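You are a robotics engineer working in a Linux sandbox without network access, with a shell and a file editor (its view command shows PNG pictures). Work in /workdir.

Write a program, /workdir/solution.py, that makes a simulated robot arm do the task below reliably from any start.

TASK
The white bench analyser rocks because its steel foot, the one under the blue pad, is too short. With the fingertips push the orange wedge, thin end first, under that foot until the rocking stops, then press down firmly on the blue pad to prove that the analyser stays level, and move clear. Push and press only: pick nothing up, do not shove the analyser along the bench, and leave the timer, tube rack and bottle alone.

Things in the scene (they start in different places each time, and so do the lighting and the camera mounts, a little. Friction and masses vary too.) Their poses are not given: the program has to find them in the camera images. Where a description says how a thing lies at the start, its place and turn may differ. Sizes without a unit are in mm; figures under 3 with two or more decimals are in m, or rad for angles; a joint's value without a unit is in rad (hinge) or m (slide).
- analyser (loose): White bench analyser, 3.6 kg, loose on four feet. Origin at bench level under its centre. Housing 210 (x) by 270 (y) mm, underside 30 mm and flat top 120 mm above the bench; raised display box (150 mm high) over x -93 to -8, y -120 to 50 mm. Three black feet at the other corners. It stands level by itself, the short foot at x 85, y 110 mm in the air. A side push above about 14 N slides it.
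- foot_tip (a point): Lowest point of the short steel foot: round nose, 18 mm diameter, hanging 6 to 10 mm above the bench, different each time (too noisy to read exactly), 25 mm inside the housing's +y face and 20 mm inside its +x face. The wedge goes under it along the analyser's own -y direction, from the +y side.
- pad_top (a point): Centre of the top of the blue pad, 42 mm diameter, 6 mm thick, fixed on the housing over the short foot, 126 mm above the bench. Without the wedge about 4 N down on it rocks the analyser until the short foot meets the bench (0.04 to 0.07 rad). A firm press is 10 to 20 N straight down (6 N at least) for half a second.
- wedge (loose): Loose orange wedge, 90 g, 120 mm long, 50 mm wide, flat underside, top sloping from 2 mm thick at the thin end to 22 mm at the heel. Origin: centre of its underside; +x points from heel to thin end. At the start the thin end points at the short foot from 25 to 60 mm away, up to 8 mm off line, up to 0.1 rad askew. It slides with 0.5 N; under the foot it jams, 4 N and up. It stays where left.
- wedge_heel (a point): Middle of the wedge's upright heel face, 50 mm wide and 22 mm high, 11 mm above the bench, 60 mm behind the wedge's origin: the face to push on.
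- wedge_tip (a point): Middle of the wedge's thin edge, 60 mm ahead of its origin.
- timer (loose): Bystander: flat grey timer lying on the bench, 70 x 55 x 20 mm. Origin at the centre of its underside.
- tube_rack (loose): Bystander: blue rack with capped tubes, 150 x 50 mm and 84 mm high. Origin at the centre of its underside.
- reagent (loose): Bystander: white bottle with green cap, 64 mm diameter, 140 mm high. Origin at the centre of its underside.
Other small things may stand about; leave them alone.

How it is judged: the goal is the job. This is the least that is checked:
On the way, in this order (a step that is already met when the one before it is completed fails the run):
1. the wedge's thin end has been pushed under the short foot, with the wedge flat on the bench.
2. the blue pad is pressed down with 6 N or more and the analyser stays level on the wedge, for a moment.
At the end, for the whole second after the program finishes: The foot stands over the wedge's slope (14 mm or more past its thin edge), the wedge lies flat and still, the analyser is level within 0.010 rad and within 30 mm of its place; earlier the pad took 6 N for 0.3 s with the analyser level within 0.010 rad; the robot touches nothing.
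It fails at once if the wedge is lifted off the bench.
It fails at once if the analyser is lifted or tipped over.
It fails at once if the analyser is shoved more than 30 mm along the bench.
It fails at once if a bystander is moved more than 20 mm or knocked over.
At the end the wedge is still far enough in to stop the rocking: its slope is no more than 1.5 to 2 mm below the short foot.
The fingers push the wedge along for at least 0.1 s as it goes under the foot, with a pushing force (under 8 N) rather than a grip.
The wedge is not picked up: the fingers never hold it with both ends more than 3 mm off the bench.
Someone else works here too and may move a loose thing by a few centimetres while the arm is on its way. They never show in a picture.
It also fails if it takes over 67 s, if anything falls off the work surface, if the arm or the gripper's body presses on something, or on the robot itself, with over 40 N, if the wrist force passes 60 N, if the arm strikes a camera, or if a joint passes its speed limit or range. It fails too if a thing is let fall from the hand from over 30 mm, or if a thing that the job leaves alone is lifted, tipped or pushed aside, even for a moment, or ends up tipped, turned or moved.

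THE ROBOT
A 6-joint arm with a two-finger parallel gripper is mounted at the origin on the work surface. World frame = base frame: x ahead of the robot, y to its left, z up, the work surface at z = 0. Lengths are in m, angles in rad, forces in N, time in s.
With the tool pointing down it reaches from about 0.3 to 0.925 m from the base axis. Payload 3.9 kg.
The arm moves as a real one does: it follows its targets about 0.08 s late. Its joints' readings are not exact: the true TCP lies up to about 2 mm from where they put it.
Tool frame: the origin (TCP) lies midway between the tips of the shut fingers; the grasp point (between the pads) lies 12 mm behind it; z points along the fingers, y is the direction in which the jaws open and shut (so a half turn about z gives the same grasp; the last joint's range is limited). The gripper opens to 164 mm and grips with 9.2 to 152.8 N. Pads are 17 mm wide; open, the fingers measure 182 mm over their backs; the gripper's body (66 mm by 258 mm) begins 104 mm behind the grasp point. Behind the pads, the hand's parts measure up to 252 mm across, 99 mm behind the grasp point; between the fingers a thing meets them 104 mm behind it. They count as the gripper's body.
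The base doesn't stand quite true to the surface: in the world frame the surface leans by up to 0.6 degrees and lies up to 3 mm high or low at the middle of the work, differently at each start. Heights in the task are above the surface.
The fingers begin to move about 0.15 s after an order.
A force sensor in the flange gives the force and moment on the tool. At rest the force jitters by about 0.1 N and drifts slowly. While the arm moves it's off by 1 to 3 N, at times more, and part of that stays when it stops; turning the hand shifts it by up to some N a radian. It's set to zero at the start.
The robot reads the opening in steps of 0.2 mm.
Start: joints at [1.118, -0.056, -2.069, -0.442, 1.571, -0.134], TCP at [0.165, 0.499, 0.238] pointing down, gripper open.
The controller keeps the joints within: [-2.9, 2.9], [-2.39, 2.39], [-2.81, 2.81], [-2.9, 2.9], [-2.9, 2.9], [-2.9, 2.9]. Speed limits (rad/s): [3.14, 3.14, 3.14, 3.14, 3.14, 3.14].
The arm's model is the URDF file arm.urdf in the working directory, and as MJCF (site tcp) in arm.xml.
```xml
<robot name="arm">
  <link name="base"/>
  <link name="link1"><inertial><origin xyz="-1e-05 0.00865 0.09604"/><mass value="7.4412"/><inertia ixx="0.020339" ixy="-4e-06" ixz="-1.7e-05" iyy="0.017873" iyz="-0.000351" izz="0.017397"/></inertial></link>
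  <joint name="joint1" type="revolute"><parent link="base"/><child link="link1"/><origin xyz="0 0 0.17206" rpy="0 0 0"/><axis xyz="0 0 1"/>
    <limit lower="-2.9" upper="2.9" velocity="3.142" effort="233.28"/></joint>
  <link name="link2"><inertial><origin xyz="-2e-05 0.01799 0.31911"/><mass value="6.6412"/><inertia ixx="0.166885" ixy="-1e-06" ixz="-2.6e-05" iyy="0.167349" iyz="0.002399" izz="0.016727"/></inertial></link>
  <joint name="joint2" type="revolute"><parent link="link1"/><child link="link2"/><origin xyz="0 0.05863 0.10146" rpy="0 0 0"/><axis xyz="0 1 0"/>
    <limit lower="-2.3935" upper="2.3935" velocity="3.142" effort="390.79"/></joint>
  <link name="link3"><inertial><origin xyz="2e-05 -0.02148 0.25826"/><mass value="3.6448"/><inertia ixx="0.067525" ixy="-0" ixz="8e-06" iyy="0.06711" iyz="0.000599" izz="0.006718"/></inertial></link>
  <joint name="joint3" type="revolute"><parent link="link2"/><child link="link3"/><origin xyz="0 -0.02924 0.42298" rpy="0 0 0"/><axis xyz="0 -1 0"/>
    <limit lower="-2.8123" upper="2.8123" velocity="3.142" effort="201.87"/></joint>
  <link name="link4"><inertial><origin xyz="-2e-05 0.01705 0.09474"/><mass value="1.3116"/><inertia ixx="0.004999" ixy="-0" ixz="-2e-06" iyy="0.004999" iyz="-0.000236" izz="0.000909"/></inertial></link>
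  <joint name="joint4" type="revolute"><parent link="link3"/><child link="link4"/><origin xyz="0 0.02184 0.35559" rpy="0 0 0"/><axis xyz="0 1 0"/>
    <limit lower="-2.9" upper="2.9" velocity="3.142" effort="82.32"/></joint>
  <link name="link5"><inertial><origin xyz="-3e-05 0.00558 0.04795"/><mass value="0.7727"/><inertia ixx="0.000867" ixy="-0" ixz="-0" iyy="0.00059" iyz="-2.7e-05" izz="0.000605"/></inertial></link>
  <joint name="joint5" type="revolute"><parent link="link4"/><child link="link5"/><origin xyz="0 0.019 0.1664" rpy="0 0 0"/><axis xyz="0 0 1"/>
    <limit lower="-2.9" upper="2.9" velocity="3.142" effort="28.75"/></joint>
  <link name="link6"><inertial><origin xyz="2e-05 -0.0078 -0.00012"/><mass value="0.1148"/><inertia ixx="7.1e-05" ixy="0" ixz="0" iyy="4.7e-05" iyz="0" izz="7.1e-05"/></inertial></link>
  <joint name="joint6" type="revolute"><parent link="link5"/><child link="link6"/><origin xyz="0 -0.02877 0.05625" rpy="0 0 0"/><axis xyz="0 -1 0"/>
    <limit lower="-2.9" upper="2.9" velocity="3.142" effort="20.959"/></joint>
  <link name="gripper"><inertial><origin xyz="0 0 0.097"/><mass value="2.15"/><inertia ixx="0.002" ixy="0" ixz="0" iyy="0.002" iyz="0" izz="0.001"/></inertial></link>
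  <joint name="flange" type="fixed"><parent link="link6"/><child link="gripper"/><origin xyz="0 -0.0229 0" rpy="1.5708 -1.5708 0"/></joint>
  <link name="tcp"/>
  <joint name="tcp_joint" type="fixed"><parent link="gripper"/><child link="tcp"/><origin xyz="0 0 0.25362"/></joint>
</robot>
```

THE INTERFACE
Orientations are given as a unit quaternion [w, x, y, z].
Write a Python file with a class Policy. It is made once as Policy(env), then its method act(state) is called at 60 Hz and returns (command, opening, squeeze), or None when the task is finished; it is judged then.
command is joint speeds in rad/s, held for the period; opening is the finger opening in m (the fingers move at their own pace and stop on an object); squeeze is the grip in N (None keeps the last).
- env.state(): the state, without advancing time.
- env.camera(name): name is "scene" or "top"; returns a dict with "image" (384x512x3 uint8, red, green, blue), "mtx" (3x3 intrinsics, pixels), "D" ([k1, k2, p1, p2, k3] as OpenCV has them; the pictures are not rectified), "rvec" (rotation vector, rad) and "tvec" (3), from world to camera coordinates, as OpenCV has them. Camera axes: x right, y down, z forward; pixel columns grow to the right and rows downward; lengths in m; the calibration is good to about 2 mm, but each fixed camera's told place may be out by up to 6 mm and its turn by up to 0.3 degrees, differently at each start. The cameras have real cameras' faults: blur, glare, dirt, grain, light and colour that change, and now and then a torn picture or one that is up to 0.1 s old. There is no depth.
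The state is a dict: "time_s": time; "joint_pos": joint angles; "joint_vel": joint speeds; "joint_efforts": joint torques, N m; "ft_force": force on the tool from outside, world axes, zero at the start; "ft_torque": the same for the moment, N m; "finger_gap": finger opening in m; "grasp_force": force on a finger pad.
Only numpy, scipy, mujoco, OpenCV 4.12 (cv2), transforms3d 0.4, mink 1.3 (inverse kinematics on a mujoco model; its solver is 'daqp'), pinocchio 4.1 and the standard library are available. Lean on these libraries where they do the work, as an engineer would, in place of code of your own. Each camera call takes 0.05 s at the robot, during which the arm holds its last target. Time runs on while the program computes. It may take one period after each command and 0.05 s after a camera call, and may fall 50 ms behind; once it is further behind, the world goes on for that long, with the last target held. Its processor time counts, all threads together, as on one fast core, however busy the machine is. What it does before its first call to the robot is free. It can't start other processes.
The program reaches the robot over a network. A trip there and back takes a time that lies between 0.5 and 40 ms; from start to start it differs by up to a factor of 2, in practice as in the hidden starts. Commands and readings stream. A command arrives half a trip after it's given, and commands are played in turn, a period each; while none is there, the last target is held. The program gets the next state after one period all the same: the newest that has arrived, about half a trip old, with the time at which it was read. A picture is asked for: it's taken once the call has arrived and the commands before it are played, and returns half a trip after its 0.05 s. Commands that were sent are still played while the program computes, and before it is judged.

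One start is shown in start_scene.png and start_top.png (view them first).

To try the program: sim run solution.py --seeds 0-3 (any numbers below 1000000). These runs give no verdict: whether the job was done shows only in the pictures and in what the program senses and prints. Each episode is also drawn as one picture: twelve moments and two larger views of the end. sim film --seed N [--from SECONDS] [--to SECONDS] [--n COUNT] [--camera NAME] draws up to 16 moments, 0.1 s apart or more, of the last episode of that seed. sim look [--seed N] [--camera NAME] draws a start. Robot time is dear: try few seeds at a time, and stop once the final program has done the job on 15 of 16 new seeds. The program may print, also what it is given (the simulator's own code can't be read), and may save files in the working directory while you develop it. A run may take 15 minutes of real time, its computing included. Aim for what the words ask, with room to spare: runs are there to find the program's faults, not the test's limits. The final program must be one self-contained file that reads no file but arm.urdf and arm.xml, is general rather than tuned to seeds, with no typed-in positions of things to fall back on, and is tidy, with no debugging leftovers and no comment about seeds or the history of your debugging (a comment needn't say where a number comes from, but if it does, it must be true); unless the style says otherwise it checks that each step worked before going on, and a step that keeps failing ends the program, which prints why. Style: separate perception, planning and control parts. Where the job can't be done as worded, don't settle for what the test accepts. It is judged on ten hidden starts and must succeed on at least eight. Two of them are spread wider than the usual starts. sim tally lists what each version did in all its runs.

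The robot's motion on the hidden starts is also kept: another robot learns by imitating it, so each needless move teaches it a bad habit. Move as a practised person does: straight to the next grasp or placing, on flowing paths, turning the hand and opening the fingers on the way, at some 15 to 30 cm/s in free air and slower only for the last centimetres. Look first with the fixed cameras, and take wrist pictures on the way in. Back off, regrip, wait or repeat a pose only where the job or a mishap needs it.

View /workdir/start_scene.png

View /workdir/start_top.png

```bash
cd /workdir; ls -la; cat arm.xml; sim --help; nproc; python -V
```

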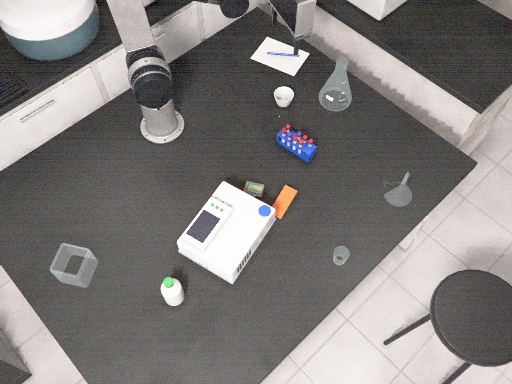

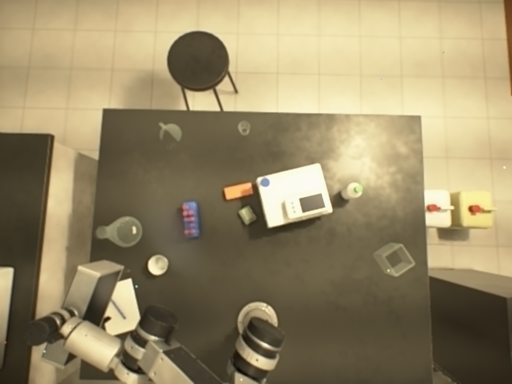

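```text
total 584
drwxr-xr-x  3 agent agent   4096 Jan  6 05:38 .
drwxr-xr-x 23 root  root    4096 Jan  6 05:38 ..
-rw-r--r--  1 agent agent   3058 Jan  1  1970 arm.urdf
-rw-r--r--  1 agent agent   2095 Jan  1  1970 arm.xml
drwxr-xr-x  2 agent agent   4096 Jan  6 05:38 pics
-rw-r--r--  1 agent agent 382654 Jan  1  1970 start_scene.png
-rw-r--r--  1 agent agent 191511 Jan  1  1970 start_top.png
<mujoco model="arm">
  <compiler angle="radian" eulerseq="XYZ"/>
  <worldbody>
    <body name="link1" pos="0 0 0.17206" euler="0 0 0">
      <joint name="joint1" axis="0 0 1" range="-2.9 2.9" armature="1.52"/>
      <inertial pos="-1e-05 0.00865 0.09604" mass="7.4412" fullinertia="0.020339 0.017873 0.017397 -4e-06 -1.7e-05 -0.000351"/>
      <body name="link2" pos="0 0.05863 0.10146" euler="0 0 0">
        <joint name="joint2" axis="0 1 0" range="-2.3935 2.3935" armature="2.82"/>
        <inertial pos="-2e-05 0.01799 0.31911" mass="6.6412" fullinertia="0.166885 0.167349 0.016727 -1e-06 -2.6e-05 0.002399"/>
        <body name="link3" pos="0 -0.02924 0.42298" euler="0 0 0">
          <joint name="joint3" axis="0 -1 0" range="-2.8123 2.8123" armature="0.999"/>
          <inertial pos="2e-05 -0.02148 0.25826" mass="3.6448" fullinertia="0.067525 0.06711 0.006718 -0 8e-06 0.000599"/>
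          <body name="link4" pos="0 0.02184 0.35559" euler="0 0 0">
            <joint name="joint4" axis="0 1 0" range="-2.9 2.9" armature="0.495"/>
            <inertial pos="-2e-05 0.01705 0.09474" mass="1.3116" fullinertia="0.004999 0.004999 0.000909 -0 -2e-06 -0.000236"/>
            <body name="link5" pos="0 0.019 0.1664" euler="0 0 0">
              <joint name="joint5" axis="0 0 1" range="-2.9 2.9" armature="0.155"/>
              <inertial pos="-3e-05 0.00558 0.04795" mass="0.7727" fullinertia="0.000867 0.00059 0.000605 -0 -0 -2.7e-05"/>
              <body name="link6" pos="0 -0.02877 0.05625" euler="0 0 0">
                <joint name="joint6" axis="0 -1 0" range="-2.9 2.9" armature="0.115"/>
                <inertial pos="2e-05 -0.0078 -0.00012" mass="0.1148" fullinertia="7.1e-05 4.7e-05 7.1e-05 0 0 0"/>
                <body name="gripper" pos="0 -0.0229 0" euler="1.5708 -1.5708 0">
                  <inertial pos="0 0 0.097" mass="2.15" diaginertia="0.002 0.002 0.001"/>
                  <site name="tcp" pos="0 0 0.25362"/>
                </body>
              </body>
            </body>
          </body>
        </body>
      </body>
    </body>
  </worldbody>
</mujoco>usage: sim [-h] {run,look,film,tally} ...

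positional arguments:
  {run,look,film,tally}

options:
  -h, --help            show this help message and exit
4
Python 3.13.15
```

```bash
cd /workdir; for c in run look film tally; do sim $c --help; done; ls pics; sim tally
```

```bash
cd /workdir; python -c "
import cv2
a=cv2.imread('start_scene.png');b=cv2.imread('start_top.png');print(a.shape)
A=cv2.resize(a[160:300,160:320],None,fx=5,fy=5,interpolation=cv2.INTER_CUBIC)
B=cv2.resize(b[130:270,200:360],None,fx=5,fy=5,interpolation=cv2.INTER_CUBIC)
cv2.imwrite('/tmp/z.png',cv2.hconcat([A,B]))"
```

View /tmp/z.png

```text
usage: sim run [-h] [--seeds SEEDS] [--film] program

positional arguments:
  program

options:
  -h, --help     show this help message and exit
  --seeds SEEDS
  --film
usage: sim look [-h] [--seed SEED] [--camera CAMERA]

options:
  -h, --help       show this help message and exit
  --seed SEED
  --camera CAMERA
usage: sim film [-h] [--seed SEED] [--from START] [--to STOP] [--n N]
                [--camera CAMERA]

options:
  -h, --help       show this help message and exit
  --seed SEED
  --from START
  --to STOP
  --n N
  --camera CAMERA
usage: sim tally [-h] [program]

positional arguments:
  program

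options:
  -h, --help  show this help message and exit
no runs yet
```

```text
(384, 512, 3)
```

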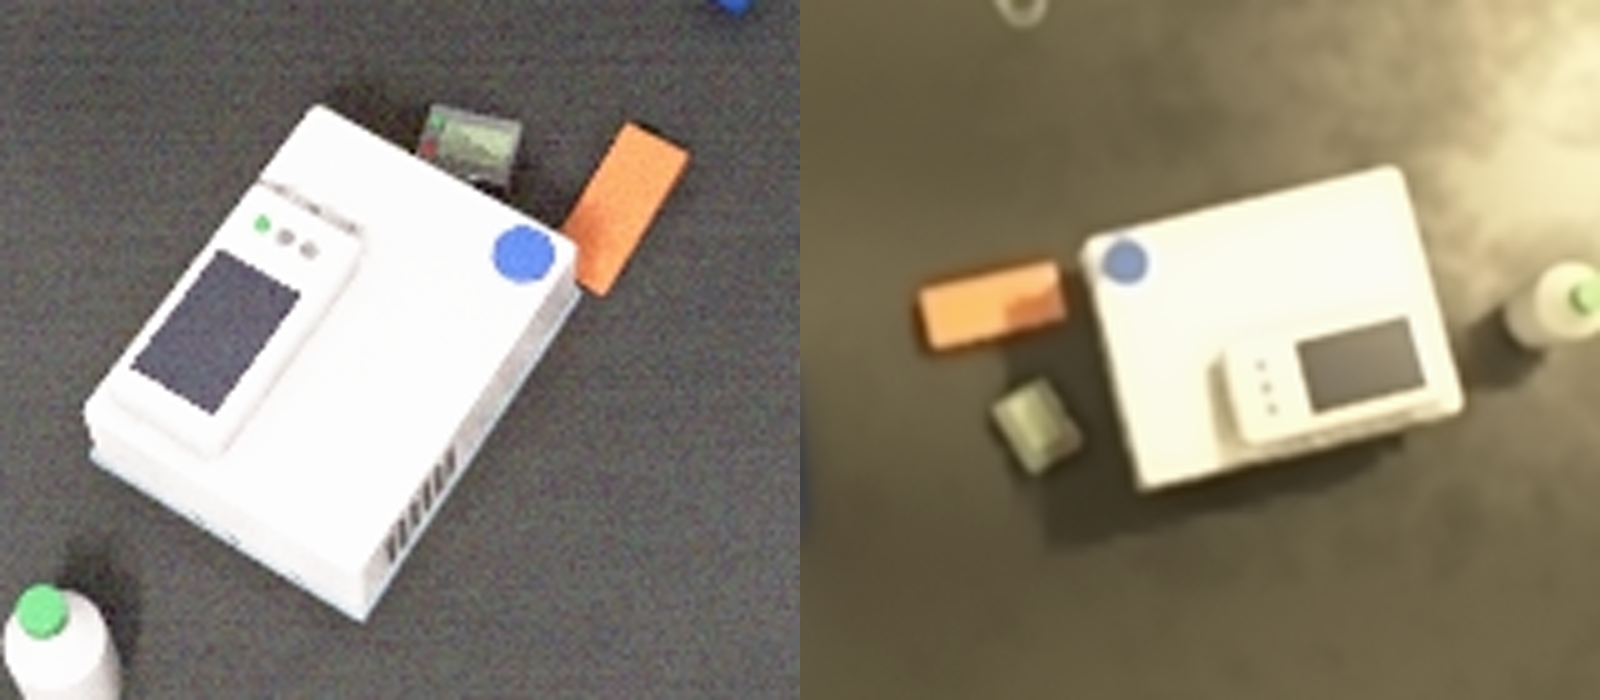

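```bash
cd /workdir; mkdir -p dev data; cat > dev/grab.py <<'E'
import pickle, time, os, numpy as np
class Policy:
    def __init__(s, env):
        d={'shots':[]}
        d['state']=env.state()
        for i in range(3):
            for n in ('scene','top'):
                c=env.camera(n); d['shots'].append((n,c))
        d['state2']=env.state()
        k=len(os.listdir('data'))
        name='data/g_%d_%d.pkl'%(time.time()*1000,os.getpid())
        pickle.dump(d,open(name,'wb'))
        print(name,d['state'],d['state2']['time_s'])
        for n,c in d['shots'][:2]: print(n,{k:v for k,v in c.items() if k!='image'})
    def act(s,st): return None
E
time sim run dev/grab.py --seeds 0-11 | cut -c1-900 | head -150; ls data pics
```

```text
seed 0: ran (1.67 s)
  peaks (forces smoothed over 0.04 s; joint_speed as a share of its limit): {'wrist_N': 0.04, 'joint_speed': 0.0}
  printed:
    data/g_1799213930736_983.pkl {'time_s': 0.0, 'joint_pos': array([ 1.11777964, -0.05624466, -2.0695027 , -0.44137135,  1.57080213,
           -0.13425399]), 'joint_vel': array([ 0.0004584 , -0.00071477, -0.00095285, -0.00089653, -0.00032389,
            0.00017683]), 'joint_efforts': array([-5.80784504e-03, -3.13354114e+01,  2.94954048e+01, -7.80994649e+00,
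           -2.21873582e-02,  1.25157945e-02]), 'ft_force': array([0., 0., 0.]), 'ft_torque': array([-4.25135848e-05, -5.98179720e-04,  3.61845134e-04]), 'grasp_force': 0.0, 'finger_gap': 0.16401} 0.3667
    scene {'mtx': array([[493.33333333,   0.        , 255.5       ],
           [  0.        , 493.33333333, 191.5       ],
           [  0.        ,   0.        ,   1.        ]]), 'D': array([0., 0., 0., 0., 0.]), 'rvec': array([ 2.42942983,  1.02496248, -0.27229918]), 'tvec': array([-0.37699939, -0.25439939,  1.95303386])}
    top {'mtx': array([[279.75466667,   0.        , 256.57733333],
           [  0.        , 279.584     , 195.42533333],
           [  0.        ,   0.        ,   1.        ]]), 'D': array([0., 0., 0., 0., 0.]), 'rvec': array([ 2.1584697 , -2.17477531,  0.10906717]), 'tvec': array([0.01063922, 0.53731552, 1.18686827])}
seed 1: ran (1.72 s)
  peaks (forces smoothed over 0.04 s; joint_speed as a share of its limit): {'wrist_N': 0.04, 'joint_speed': 0.0}
  printed:
    data/g_1799213930777_985.pkl {'time_s': 0.0, 'joint_pos': array([ 1.11780739, -0.05621779, -2.06895627, -0.44139062,  1.57081136,
           -0.13418745]), 'joint_vel': array([-0.00014396, -0.00046263, -0.00013651, -0.000398  ,  0.00055357,
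            0.00041277]), 'joint_efforts': array([-2.01839995e-01, -3.10106121e+01,  3.33279465e+01, -7.83835614e+00,
           -1.68044604e-03,  2.91335180e-02]), 'ft_force': array([0., 0., 0.]), 'ft_torque': array([0.00693324, 0.0046219 , 0.00261252]), 'grasp_force': 0.0, 'finger_gap': 0.16401} 0.4083
    scene {'mtx': array([[493.33333333,   0.        , 255.5       ],
           [  0.        , 493.33333333, 191.5       ],
           [  0.        ,   0.        ,   1.        ]]), 'D': array([0., 0., 0., 0., 0.]), 'rvec': array([ 2.41956891,  0.99420162, -0.28243879]), 'tvec': array([-0.39201517, -0.24383808,  1.93019591])}
    top {'mtx': array([[279.75466667,   0.        , 256.57733333],
           [  0.        , 279.584     , 195.42533333],
           [  0.        ,   0.        ,   1.        ]]), 'D': array([0., 0., 0., 0., 0.]), 'rvec': array([ 2.14482559, -2.18863078,  0.11262788]), 'tvec': array([0.03237258, 0.53316961, 1.20613762])}
seed 2: ran (1.7 s)
  peaks (forces smoothed over 0.04 s; joint_speed as a share of its limit): {'wrist_N': 0.04, 'joint_speed': 0.0}
  printed:
    data/g_1799213930344_989.pkl {'time_s': 0.0, 'joint_pos': array([ 1.11783824, -0.05622184, -2.06952125, -0.44137394,  1.57078133,
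           -0.13416711]), 'joint_vel': array([-0.00031783, -0.0012503 , -0.0001421 , -0.00036408,  0.00027012,
           -0.00038213]), 'joint_efforts': array([ 4.33792482e-02, -3.14898839e+01,  2.94664130e+01, -7.80416748e+00,
           -1.58606054e-02, -2.26444119e-02]), 'ft_force': array([0., 0., 0.]), 'ft_torque': array([-0.00010643,  0.00100725,  0.00075956]), 'grasp_force': 0.0, 'finger_gap': 0.16401} 0.3917
    scene {'mtx': array([[493.33333333,   0.        , 255.5       ],
           [  0.        , 493.33333333, 191.5       ],
           [  0.        ,   0.        ,   1.        ]]), 'D': array([0., 0., 0., 0., 0.]), 'rvec': array([ 2.43754231,  1.02068488, -0.28154163]), 'tvec': array([-0.38002236, -0.27505427,  1.94430064])}
    top {'mtx': array([[279.75466667,   0.        , 256.57733333],
           [  0.        , 279.584     , 195.42533333],
           [  0.        ,   0.        ,   1.        ]]), 'D': array([0., 0., 0., 0., 0.]), 'rvec': array([ 2.19014207, -2.15626645,  0.14040784]), 'tvec': array([-0.00141344,  0.539656  ,  1.2073237 ])}
seed 3: ran (1.72 s)
  peaks (forces smoothed over 0.04 s; joint_speed as a share of its limit): {'wrist_N': 0.05, 'joint_speed': 0.0}
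  printed:
    data/g_1799213930543_990.pkl {'time_s': 0.0, 'joint_pos': array([ 1.11781065, -0.05622509, -2.0689662 , -0.44137346,  1.57083869,
           -0.13420051]), 'joint_vel': array([-0.00019925, -0.00013388, -0.00020162,  0.00055189, -0.00016192,
           -0.00024902]), 'joint_efforts': array([ 2.59914436e-01, -3.15400317e+01,  3.31523559e+01, -7.77497255e+00,
            2.65030339e-02, -4.46471083e-03]), 'ft_force': array([0., 0., 0.]), 'ft_torque': array([-0.00545816,  0.0008549 ,  0.00416089]), 'grasp_force': 0.0, 'finger_gap': 0.16401} 0.4167
    scene {'mtx': array([[493.33333333,   0.        , 255.5       ],
           [  0.        , 493.33333333, 191.5       ],
           [  0.        ,   0.        ,   1.        ]]), 'D': array([0., 0., 0., 0., 0.]), 'rvec': array([ 2.43726516,  1.03172182, -0.26768451]), 'tvec': array([-0.37357009, -0.28508141,  1.94449217])}
    top {'mtx': array([[279.75466667,   0.        , 256.57733333],
           [  0.        , 279.584     , 195.42533333],
           [  0.        ,   0.        ,   1.        ]]), 'D': array([0., 0., 0., 0., 0.]), 'rvec': array([ 2.19520847, -2.14533678,  0.08313859]), 'tvec': array([0.0214452 , 0.51582192, 1.21630303])}
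seed 4: ran (1.7 s)
  peaks (forces smoothed over 0.04 s; joint_speed as a share of its limit): {'wrist_N': 0.03, 'joint_speed': 0.0}
  printed:
    data/g_1799213936267_2226.pkl {'time_s': 0.0, 'joint_pos': array([ 1.11781266, -0.05621589, -2.06953121, -0.4413549 ,  1.57081546,
           -0.13420259]), 'joint_vel': array([-0.00029326, -0.00054563, -0.00055076, -0.00057604, -0.00018198,
            0.00022562]), 'joint_efforts': array([-1.42445163e-01, -3.10545727e+01,  2.96071040e+01, -7.82606005e+00,
           -5.32226703e-02, -1.72283931e-02]), 'ft_force': array([0., 0., 0.]), 'ft_torque': array([ 0.00096824, -0.00181092,  0.00847422]), 'grasp_force': 0.0, 'finger_gap': 0.16401} 0.3917
    scene {'mtx': array([[493.33333333,   0.        , 255.5       ],
           [  0.        , 493.33333333, 191.5       ],
           [  0.        ,   0.        ,   1.        ]]), 'D': array([0., 0., 0., 0., 0.]), 'rvec': array([ 2.41811516,  1.02863244, -0.30369657]), 'tvec': array([-0.37439007, -0.23150174,  1.95325243])}
    top {'mtx': array([[279.75466667,   0.        , 256.57733333],
           [  0.        , 279.584     , 195.42533333],
           [  0.        ,   0.        ,   1.        ]]), 'D': array([0., 0., 0., 0., 0.]), 'rvec': array([ 2.17026555, -2.14609256,  0.10480791]), 'tvec': array([0.02119549, 0.53914111, 1.20943274])}
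seed 5: ran (1.67 s)
  peaks (forces smoothed over 0.04 s; joint_speed as a share of its limit): {'wrist_N': 0.03, 'joint_speed': 0.0}
  printed:
    data/g_1799213935931_2229.pkl {'time_s': 0.0, 'joint_pos': array([ 1.11781661, -0.05599066, -2.06895715, -0.44141273,  1.57081986,
           -0.13423391]), 'joint_vel': array([ 2.17254483e-04,  4.56072684e-04,  9.79841569e-05, -6.91427527e-04,
            4.05184377e-04,  6.08858529e-05]), 'joint_efforts': array([-1.98239427e-02, -2.69358499e+01,  3.31109036e+01, -7.77938808e+00,
           -5.98592298e-02,  1.45067279e-02]), 'ft_force': array([0., 0., 0.]), 'ft_torque': array([-0.00815551, -0.00286838, -0.00069578]), 'grasp_force': 0.0, 'finger_gap': 0.16401} 0.375
    scene {'mtx': array([[493.33333333,   0.        , 255.5       ],
           [  0.        , 493.33333333, 191.5       ],
           [  0.        ,   0.        ,   1.        ]]), 'D': array([0., 0., 0., 0., 0.]), 'rvec': array([ 2.42151634,  1.02707788, -0.26240587]), 'tvec': array([-0.38296691, -0.27253555,  1.9425804 ])}
    top {'mtx': array([[279.75466667,   0.        , 256.57733333],
           [  0.        , 279.584     , 195.42533333],
           [  0.        ,   0.        ,   1.        ]]), 'D': array([0., 0., 0., 0., 0.]), 'rvec': array([ 2.15788308, -2.19211168,  0.11811482]), 'tvec': array([0.01756873, 0.52485945, 1.19901716])}
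seed 6: ran (1.71 s)
  peaks (forces smoothed over 0.04 s; joint_speed as a share of its limit): {'wrist_N': 0.08, 'joint_speed': 0.0}
  printed:
    data/g_1799213935842_2232.pkl {'time_s': 0.0, 'joint_pos': array([ 1.11777981, -0.0562481 , -2.069538  , -0.4413862 ,  1.5707755 ,
           -0.1341715 ]), 'joint_vel': array([-2.92294770e-04,  5.36762191e-05, -1.37269857e-04, -8.31433362e-05,
           -4.14381078e-05,  1.51214377e-04]), 'joint_efforts': array([-2.00075335e-01, -3.11638444e+01,  2.95779974e+01, -7.78861424e+00,
           -3.22472420e-03,  1.39407095e-02]), 'ft_force': array([0., 0., 0.]), 'ft_torque': array([ 0.00100873, -0.0054578 ,  0.00376335]), 'grasp_force': 0.0, 'finger_gap': 0.16401} 0.4
    scene {'mtx': array([[493.33333333,   0.        , 255.5       ],
           [  0.        , 493.33333333, 191.5       ],
           [  0.        ,   0.        ,   1.        ]]), 'D': array([0., 0., 0., 0., 0.]), 'rvec': array([ 2.42937956,  1.0081608 , -0.27967195]), 'tvec': array([-0.38879605, -0.24754417,  1.95103973])}
    top {'mtx': array([[279.75466667,   0.        , 256.57733333],
           [  0.        , 279.584     , 195.42533333],
           [  0.        ,   0.        ,   1.        ]]), 'D': array([0., 0., 0., 0., 0.]), 'rvec': array([ 2.19435776, -2.16653178,  0.08835799]), 'tvec': array([-0.00241054,  0.53914998,  1.21159224])}
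seed 7: ran (1.7 s)
  peaks (forces smoothed over 0.04 s; joint_speed as a share of its limit): {'wrist_N': 0.03, 'joint_speed': 0.0}
  printed:
    data/g_1799213937095_2235.pkl {'time_s': 0.0, 'joint_pos': array([ 1.11778508, -0.05596218, -2.06896337, -0.44142196,  1.57081339,
           -0.13422599]), 'joint_vel': array([-4.94296739e-04, -1.24673466e-04,  9.15349076e-06, -4.83081336e-04,
            9.85684007e-04, -5.44884660e-04]), 'joint_efforts': array([  0.11493254, -26.91508143,  33.09879929,  -7.72884392,
            -0.0334929 ,  -0.04361686]), 'ft_force': array([0., 0., 0.]), 'ft_torque': array([ 0.0064316 , -0.00224179, -0.00593833]), 'grasp_force': 0.0, 'finger_gap': 0.16401} 0.3917
    scene {'mtx': array([[493.33333333,   0.        , 255.5       ],
           [  0.        , 493.33333333, 191.5       ],
           [  0.        ,   0.        ,   1.        ]]), 'D': array([0., 0., 0., 0., 0.]), 'rvec': array([ 2.44917434,  0.96664684, -0.27404125]), 'tvec': array([-0.3869989 , -0.25504016,  1.91871077])}
    top {'mtx': array([[279.75466667,   0.        , 256.57733333],
           [  0.        , 279.584     , 195.42533333],
           [  0.        ,   0.        ,   1.        ]]), 'D': array([0., 0., 0., 0., 0.]), 'rvec': array([ 2.17831416, -2.11700369,  0.10568875]), 'tvec': array([0.01618518, 0.53237716, 1.18331503])}
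seed 8: ran (1.71 s)
  peaks (forces smoothed over 0.04 s; joint_speed as a share of its limit): {'wrist_N': 0.04, 'joint_speed': 0.0}
  printed:
    data/g_1799213940837_3415.pkl {'time_s': 0.0, 'joint_pos': array([ 1.11780735, -0.05623354, -2.06899981, -0.44135475,  1.57083212,
           -0.13416373]), 'joint_vel': array([-1.29549228e-04, -2.62483874e-04,  3.75544226e-04, -3.47515079e-04,
           -4.35701848e-04,  8.21923628e-05]), 'joint_efforts': array([-8.50259323e-02, -3.11671394e+01,  3.32339105e+01, -7.76794024e+00,
           -5.19506844e-02, -1.10494940e-02]), 'ft_force': array([0., 0., 0.]), 'ft_torque': array([-0.00611403,  0.00214127,  0.00129835]), 'grasp_force': 0.0, 'finger_gap': 0.16401} 0.4
    scene {'mtx': array([[493.33333333,   0.        , 255.5       ],
           [  0.        , 493.33333333, 191.5       ],
           [  0.        ,   0.        ,   1.        ]]), 'D': array([0., 0., 0., 0., 0.]), 'rvec': array([ 2.40987204,  1.04548231, -0.30801279]), 'tvec': array([-0.35525351, -0.26658937,  1.94321928])}
    top {'mtx': array([[279.75466667,   0.        , 256.57733333],
           [  0.        , 279.584     , 195.42533333],
           [  0.        ,   0.        ,   1.        ]]), 'D': array([0., 0., 0., 0., 0.]), 'rvec': array([ 2.21794768, -2.16487936,  0.12041405]), 'tvec': array([-0.01431671,  0.53272668,  1.21068688])}
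seed 9: ran (1.68 s)
  peaks (forces smoothed over 0.04 s; joint_speed as a share of its limit): {'wrist_N': 0.07, 'joint_speed': 0.0}
  printed:
    data/g_1799213940727_3442.pkl {'time_s': 0.0, 'joint_pos': array([ 1.11783884, -0.05625158, -2.06949906, -0.44132684,  1.57077573,
           -0.13418406]), 'joint_vel': array([-2.25587277e-04, -6.63961813e-04,  5.83266261e-04,  3.58787856e-04,
           -2.48404196e-04, -8.63275103e-05]), 'joint_efforts': array([ -0.1811999 , -30.9544514 ,  29.64174539,  -7.8603113 ,
            -0.05593678,   0.04108413]), 'ft_force': array([0., 0., 0.]), 'ft_torque': array([ 0.00132224, -0.00327655, -0.0031003 ]), 'grasp_force': 0.0, 'finger_gap': 0.16401} 0.375
    scene {'mtx': array([[493.33333333,   0.        , 255.5       ],
           [  0.        , 493.33333333, 191.5       ],
           [  0.        ,   0.        ,   1.        ]]), 'D': array([0., 0., 0., 0., 0.]), 'rvec': array([ 2.42921994,  1.01006444, -0.28157767]), 'tvec': array([-0.40351729, -0.24874493,  1.92913491])}
    top {'mtx': array([[279.75466667,   0.        , 256.57733333],
           [  0.        , 279.584     , 195.42533333],
           [  0.        ,   0.        ,   1.        ]]), 'D': array([0., 0., 0., 0., 0.]), 'rvec': array([ 2.14072246, -2.19875472,  0.12332118]), 'tvec': array([0.02863925, 0.54358219, 1.2084626 ])}
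seed 10: ran (1.72 s)
  peaks (forces smoothed over 0.04 s; joint_speed as a share of its limit): {'wrist_N': 0.03, 'joint_speed': 0.0}
  printed:
    data/g_1799213941166_3472.pkl {'time_s': 0.0, 'joint_pos': array([ 1.11780658, -0.05619315, -2.06895417, -0.44135386,  1.57082406,
           -0.13422132]), 'joint_vel': array([ 0.00017096, -0.00044259,  0.00066045, -0.00081092,  0.00027688,
           -0.00015607]), 'joint_efforts': array([-2.07562516e-01, -3.12648349e+01,  3.32181178e+01, -7.78968009e+00,
            5.23243277e-03,  1.18244213e-03]), 'ft_force': array([0., 0., 0.]), 'ft_torque': array([-0.00574141,  0.00369659,  0.00315393]), 'grasp_force': 0.0, 'finger_gap': 0.16401} 0.4083
    scene {'mtx': array([[493.33333333,   0.        , 255.5       ],
           [  0.        , 493.33333333, 191.5       ],
           [  0.        ,   0.        ,   1.        ]]), 'D': array([0., 0., 0., 0., 0.]), 'rvec': array([ 2.44484634,  0.99867402, -0.26695487]), 'tvec': array([-0.41304275, -0.26947953,  1.93322532])}
    top {'mtx': array([[279.75466667,   0.        , 256.57733333],
           [  0.        , 279.584     , 195.42533333],
           [  0.        ,   0.        ,   1.        ]]), 'D': array([0., 0., 0., 0., 0.]), 'rvec': array([ 2.22045988, -2.16671845,  0.06654262]), 'tvec': array([-0.00939501,  0.51133226,  1.23959823])}
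seed 11: ran (1.7 s)
  peaks (forces smoothed over 0.04 s; joint_speed as a share of its limit): {'wrist_N': 0.04, 'joint_speed': 0.0}
  printed:
    data/g_1799213941821_3475.pkl {'time_s': 0.0, 'joint_pos': array([ 1.11783338, -0.05597771, -2.06899269, -0.44143567,  1.57081892,
           -0.13416645]), 'joint_vel': array([ 3.15336364e-04, -3.19426208e-05,  1.79918312e-05, -5.27167386e-04,
           -2.33089967e-04,  1.88550301e-04]), 'joint_efforts': array([ 1.12213413e-01, -2.65355230e+01,  3.32234577e+01, -7.76581063e+00,
            1.60201576e-02, -6.63109905e-02]), 'ft_force': array([0., 0., 0.]), 'ft_torque': array([ 0.00375692, -0.00694368, -0.00620135]), 'grasp_force': 0.0, 'finger_gap': 0.16401} 0.3917
data:
g_1799213930344_989.pkl
g_1799213930543_990.pkl
g_1799213930736_983.pkl
g_1799213930777_985.pkl
g_1799213935842_2232.pkl
g_1799213935931_2229.pkl
g_1799213936267_2226.pkl
g_1799213937095_2235.pkl
g_1799213940727_3442.pkl
g_1799213940837_3415.pkl
g_1799213941166_3472.pkl
g_1799213941821_3475.pkl

pics:

real	0m17.012s
user	0m0.030s
sys	0m0.017s
```

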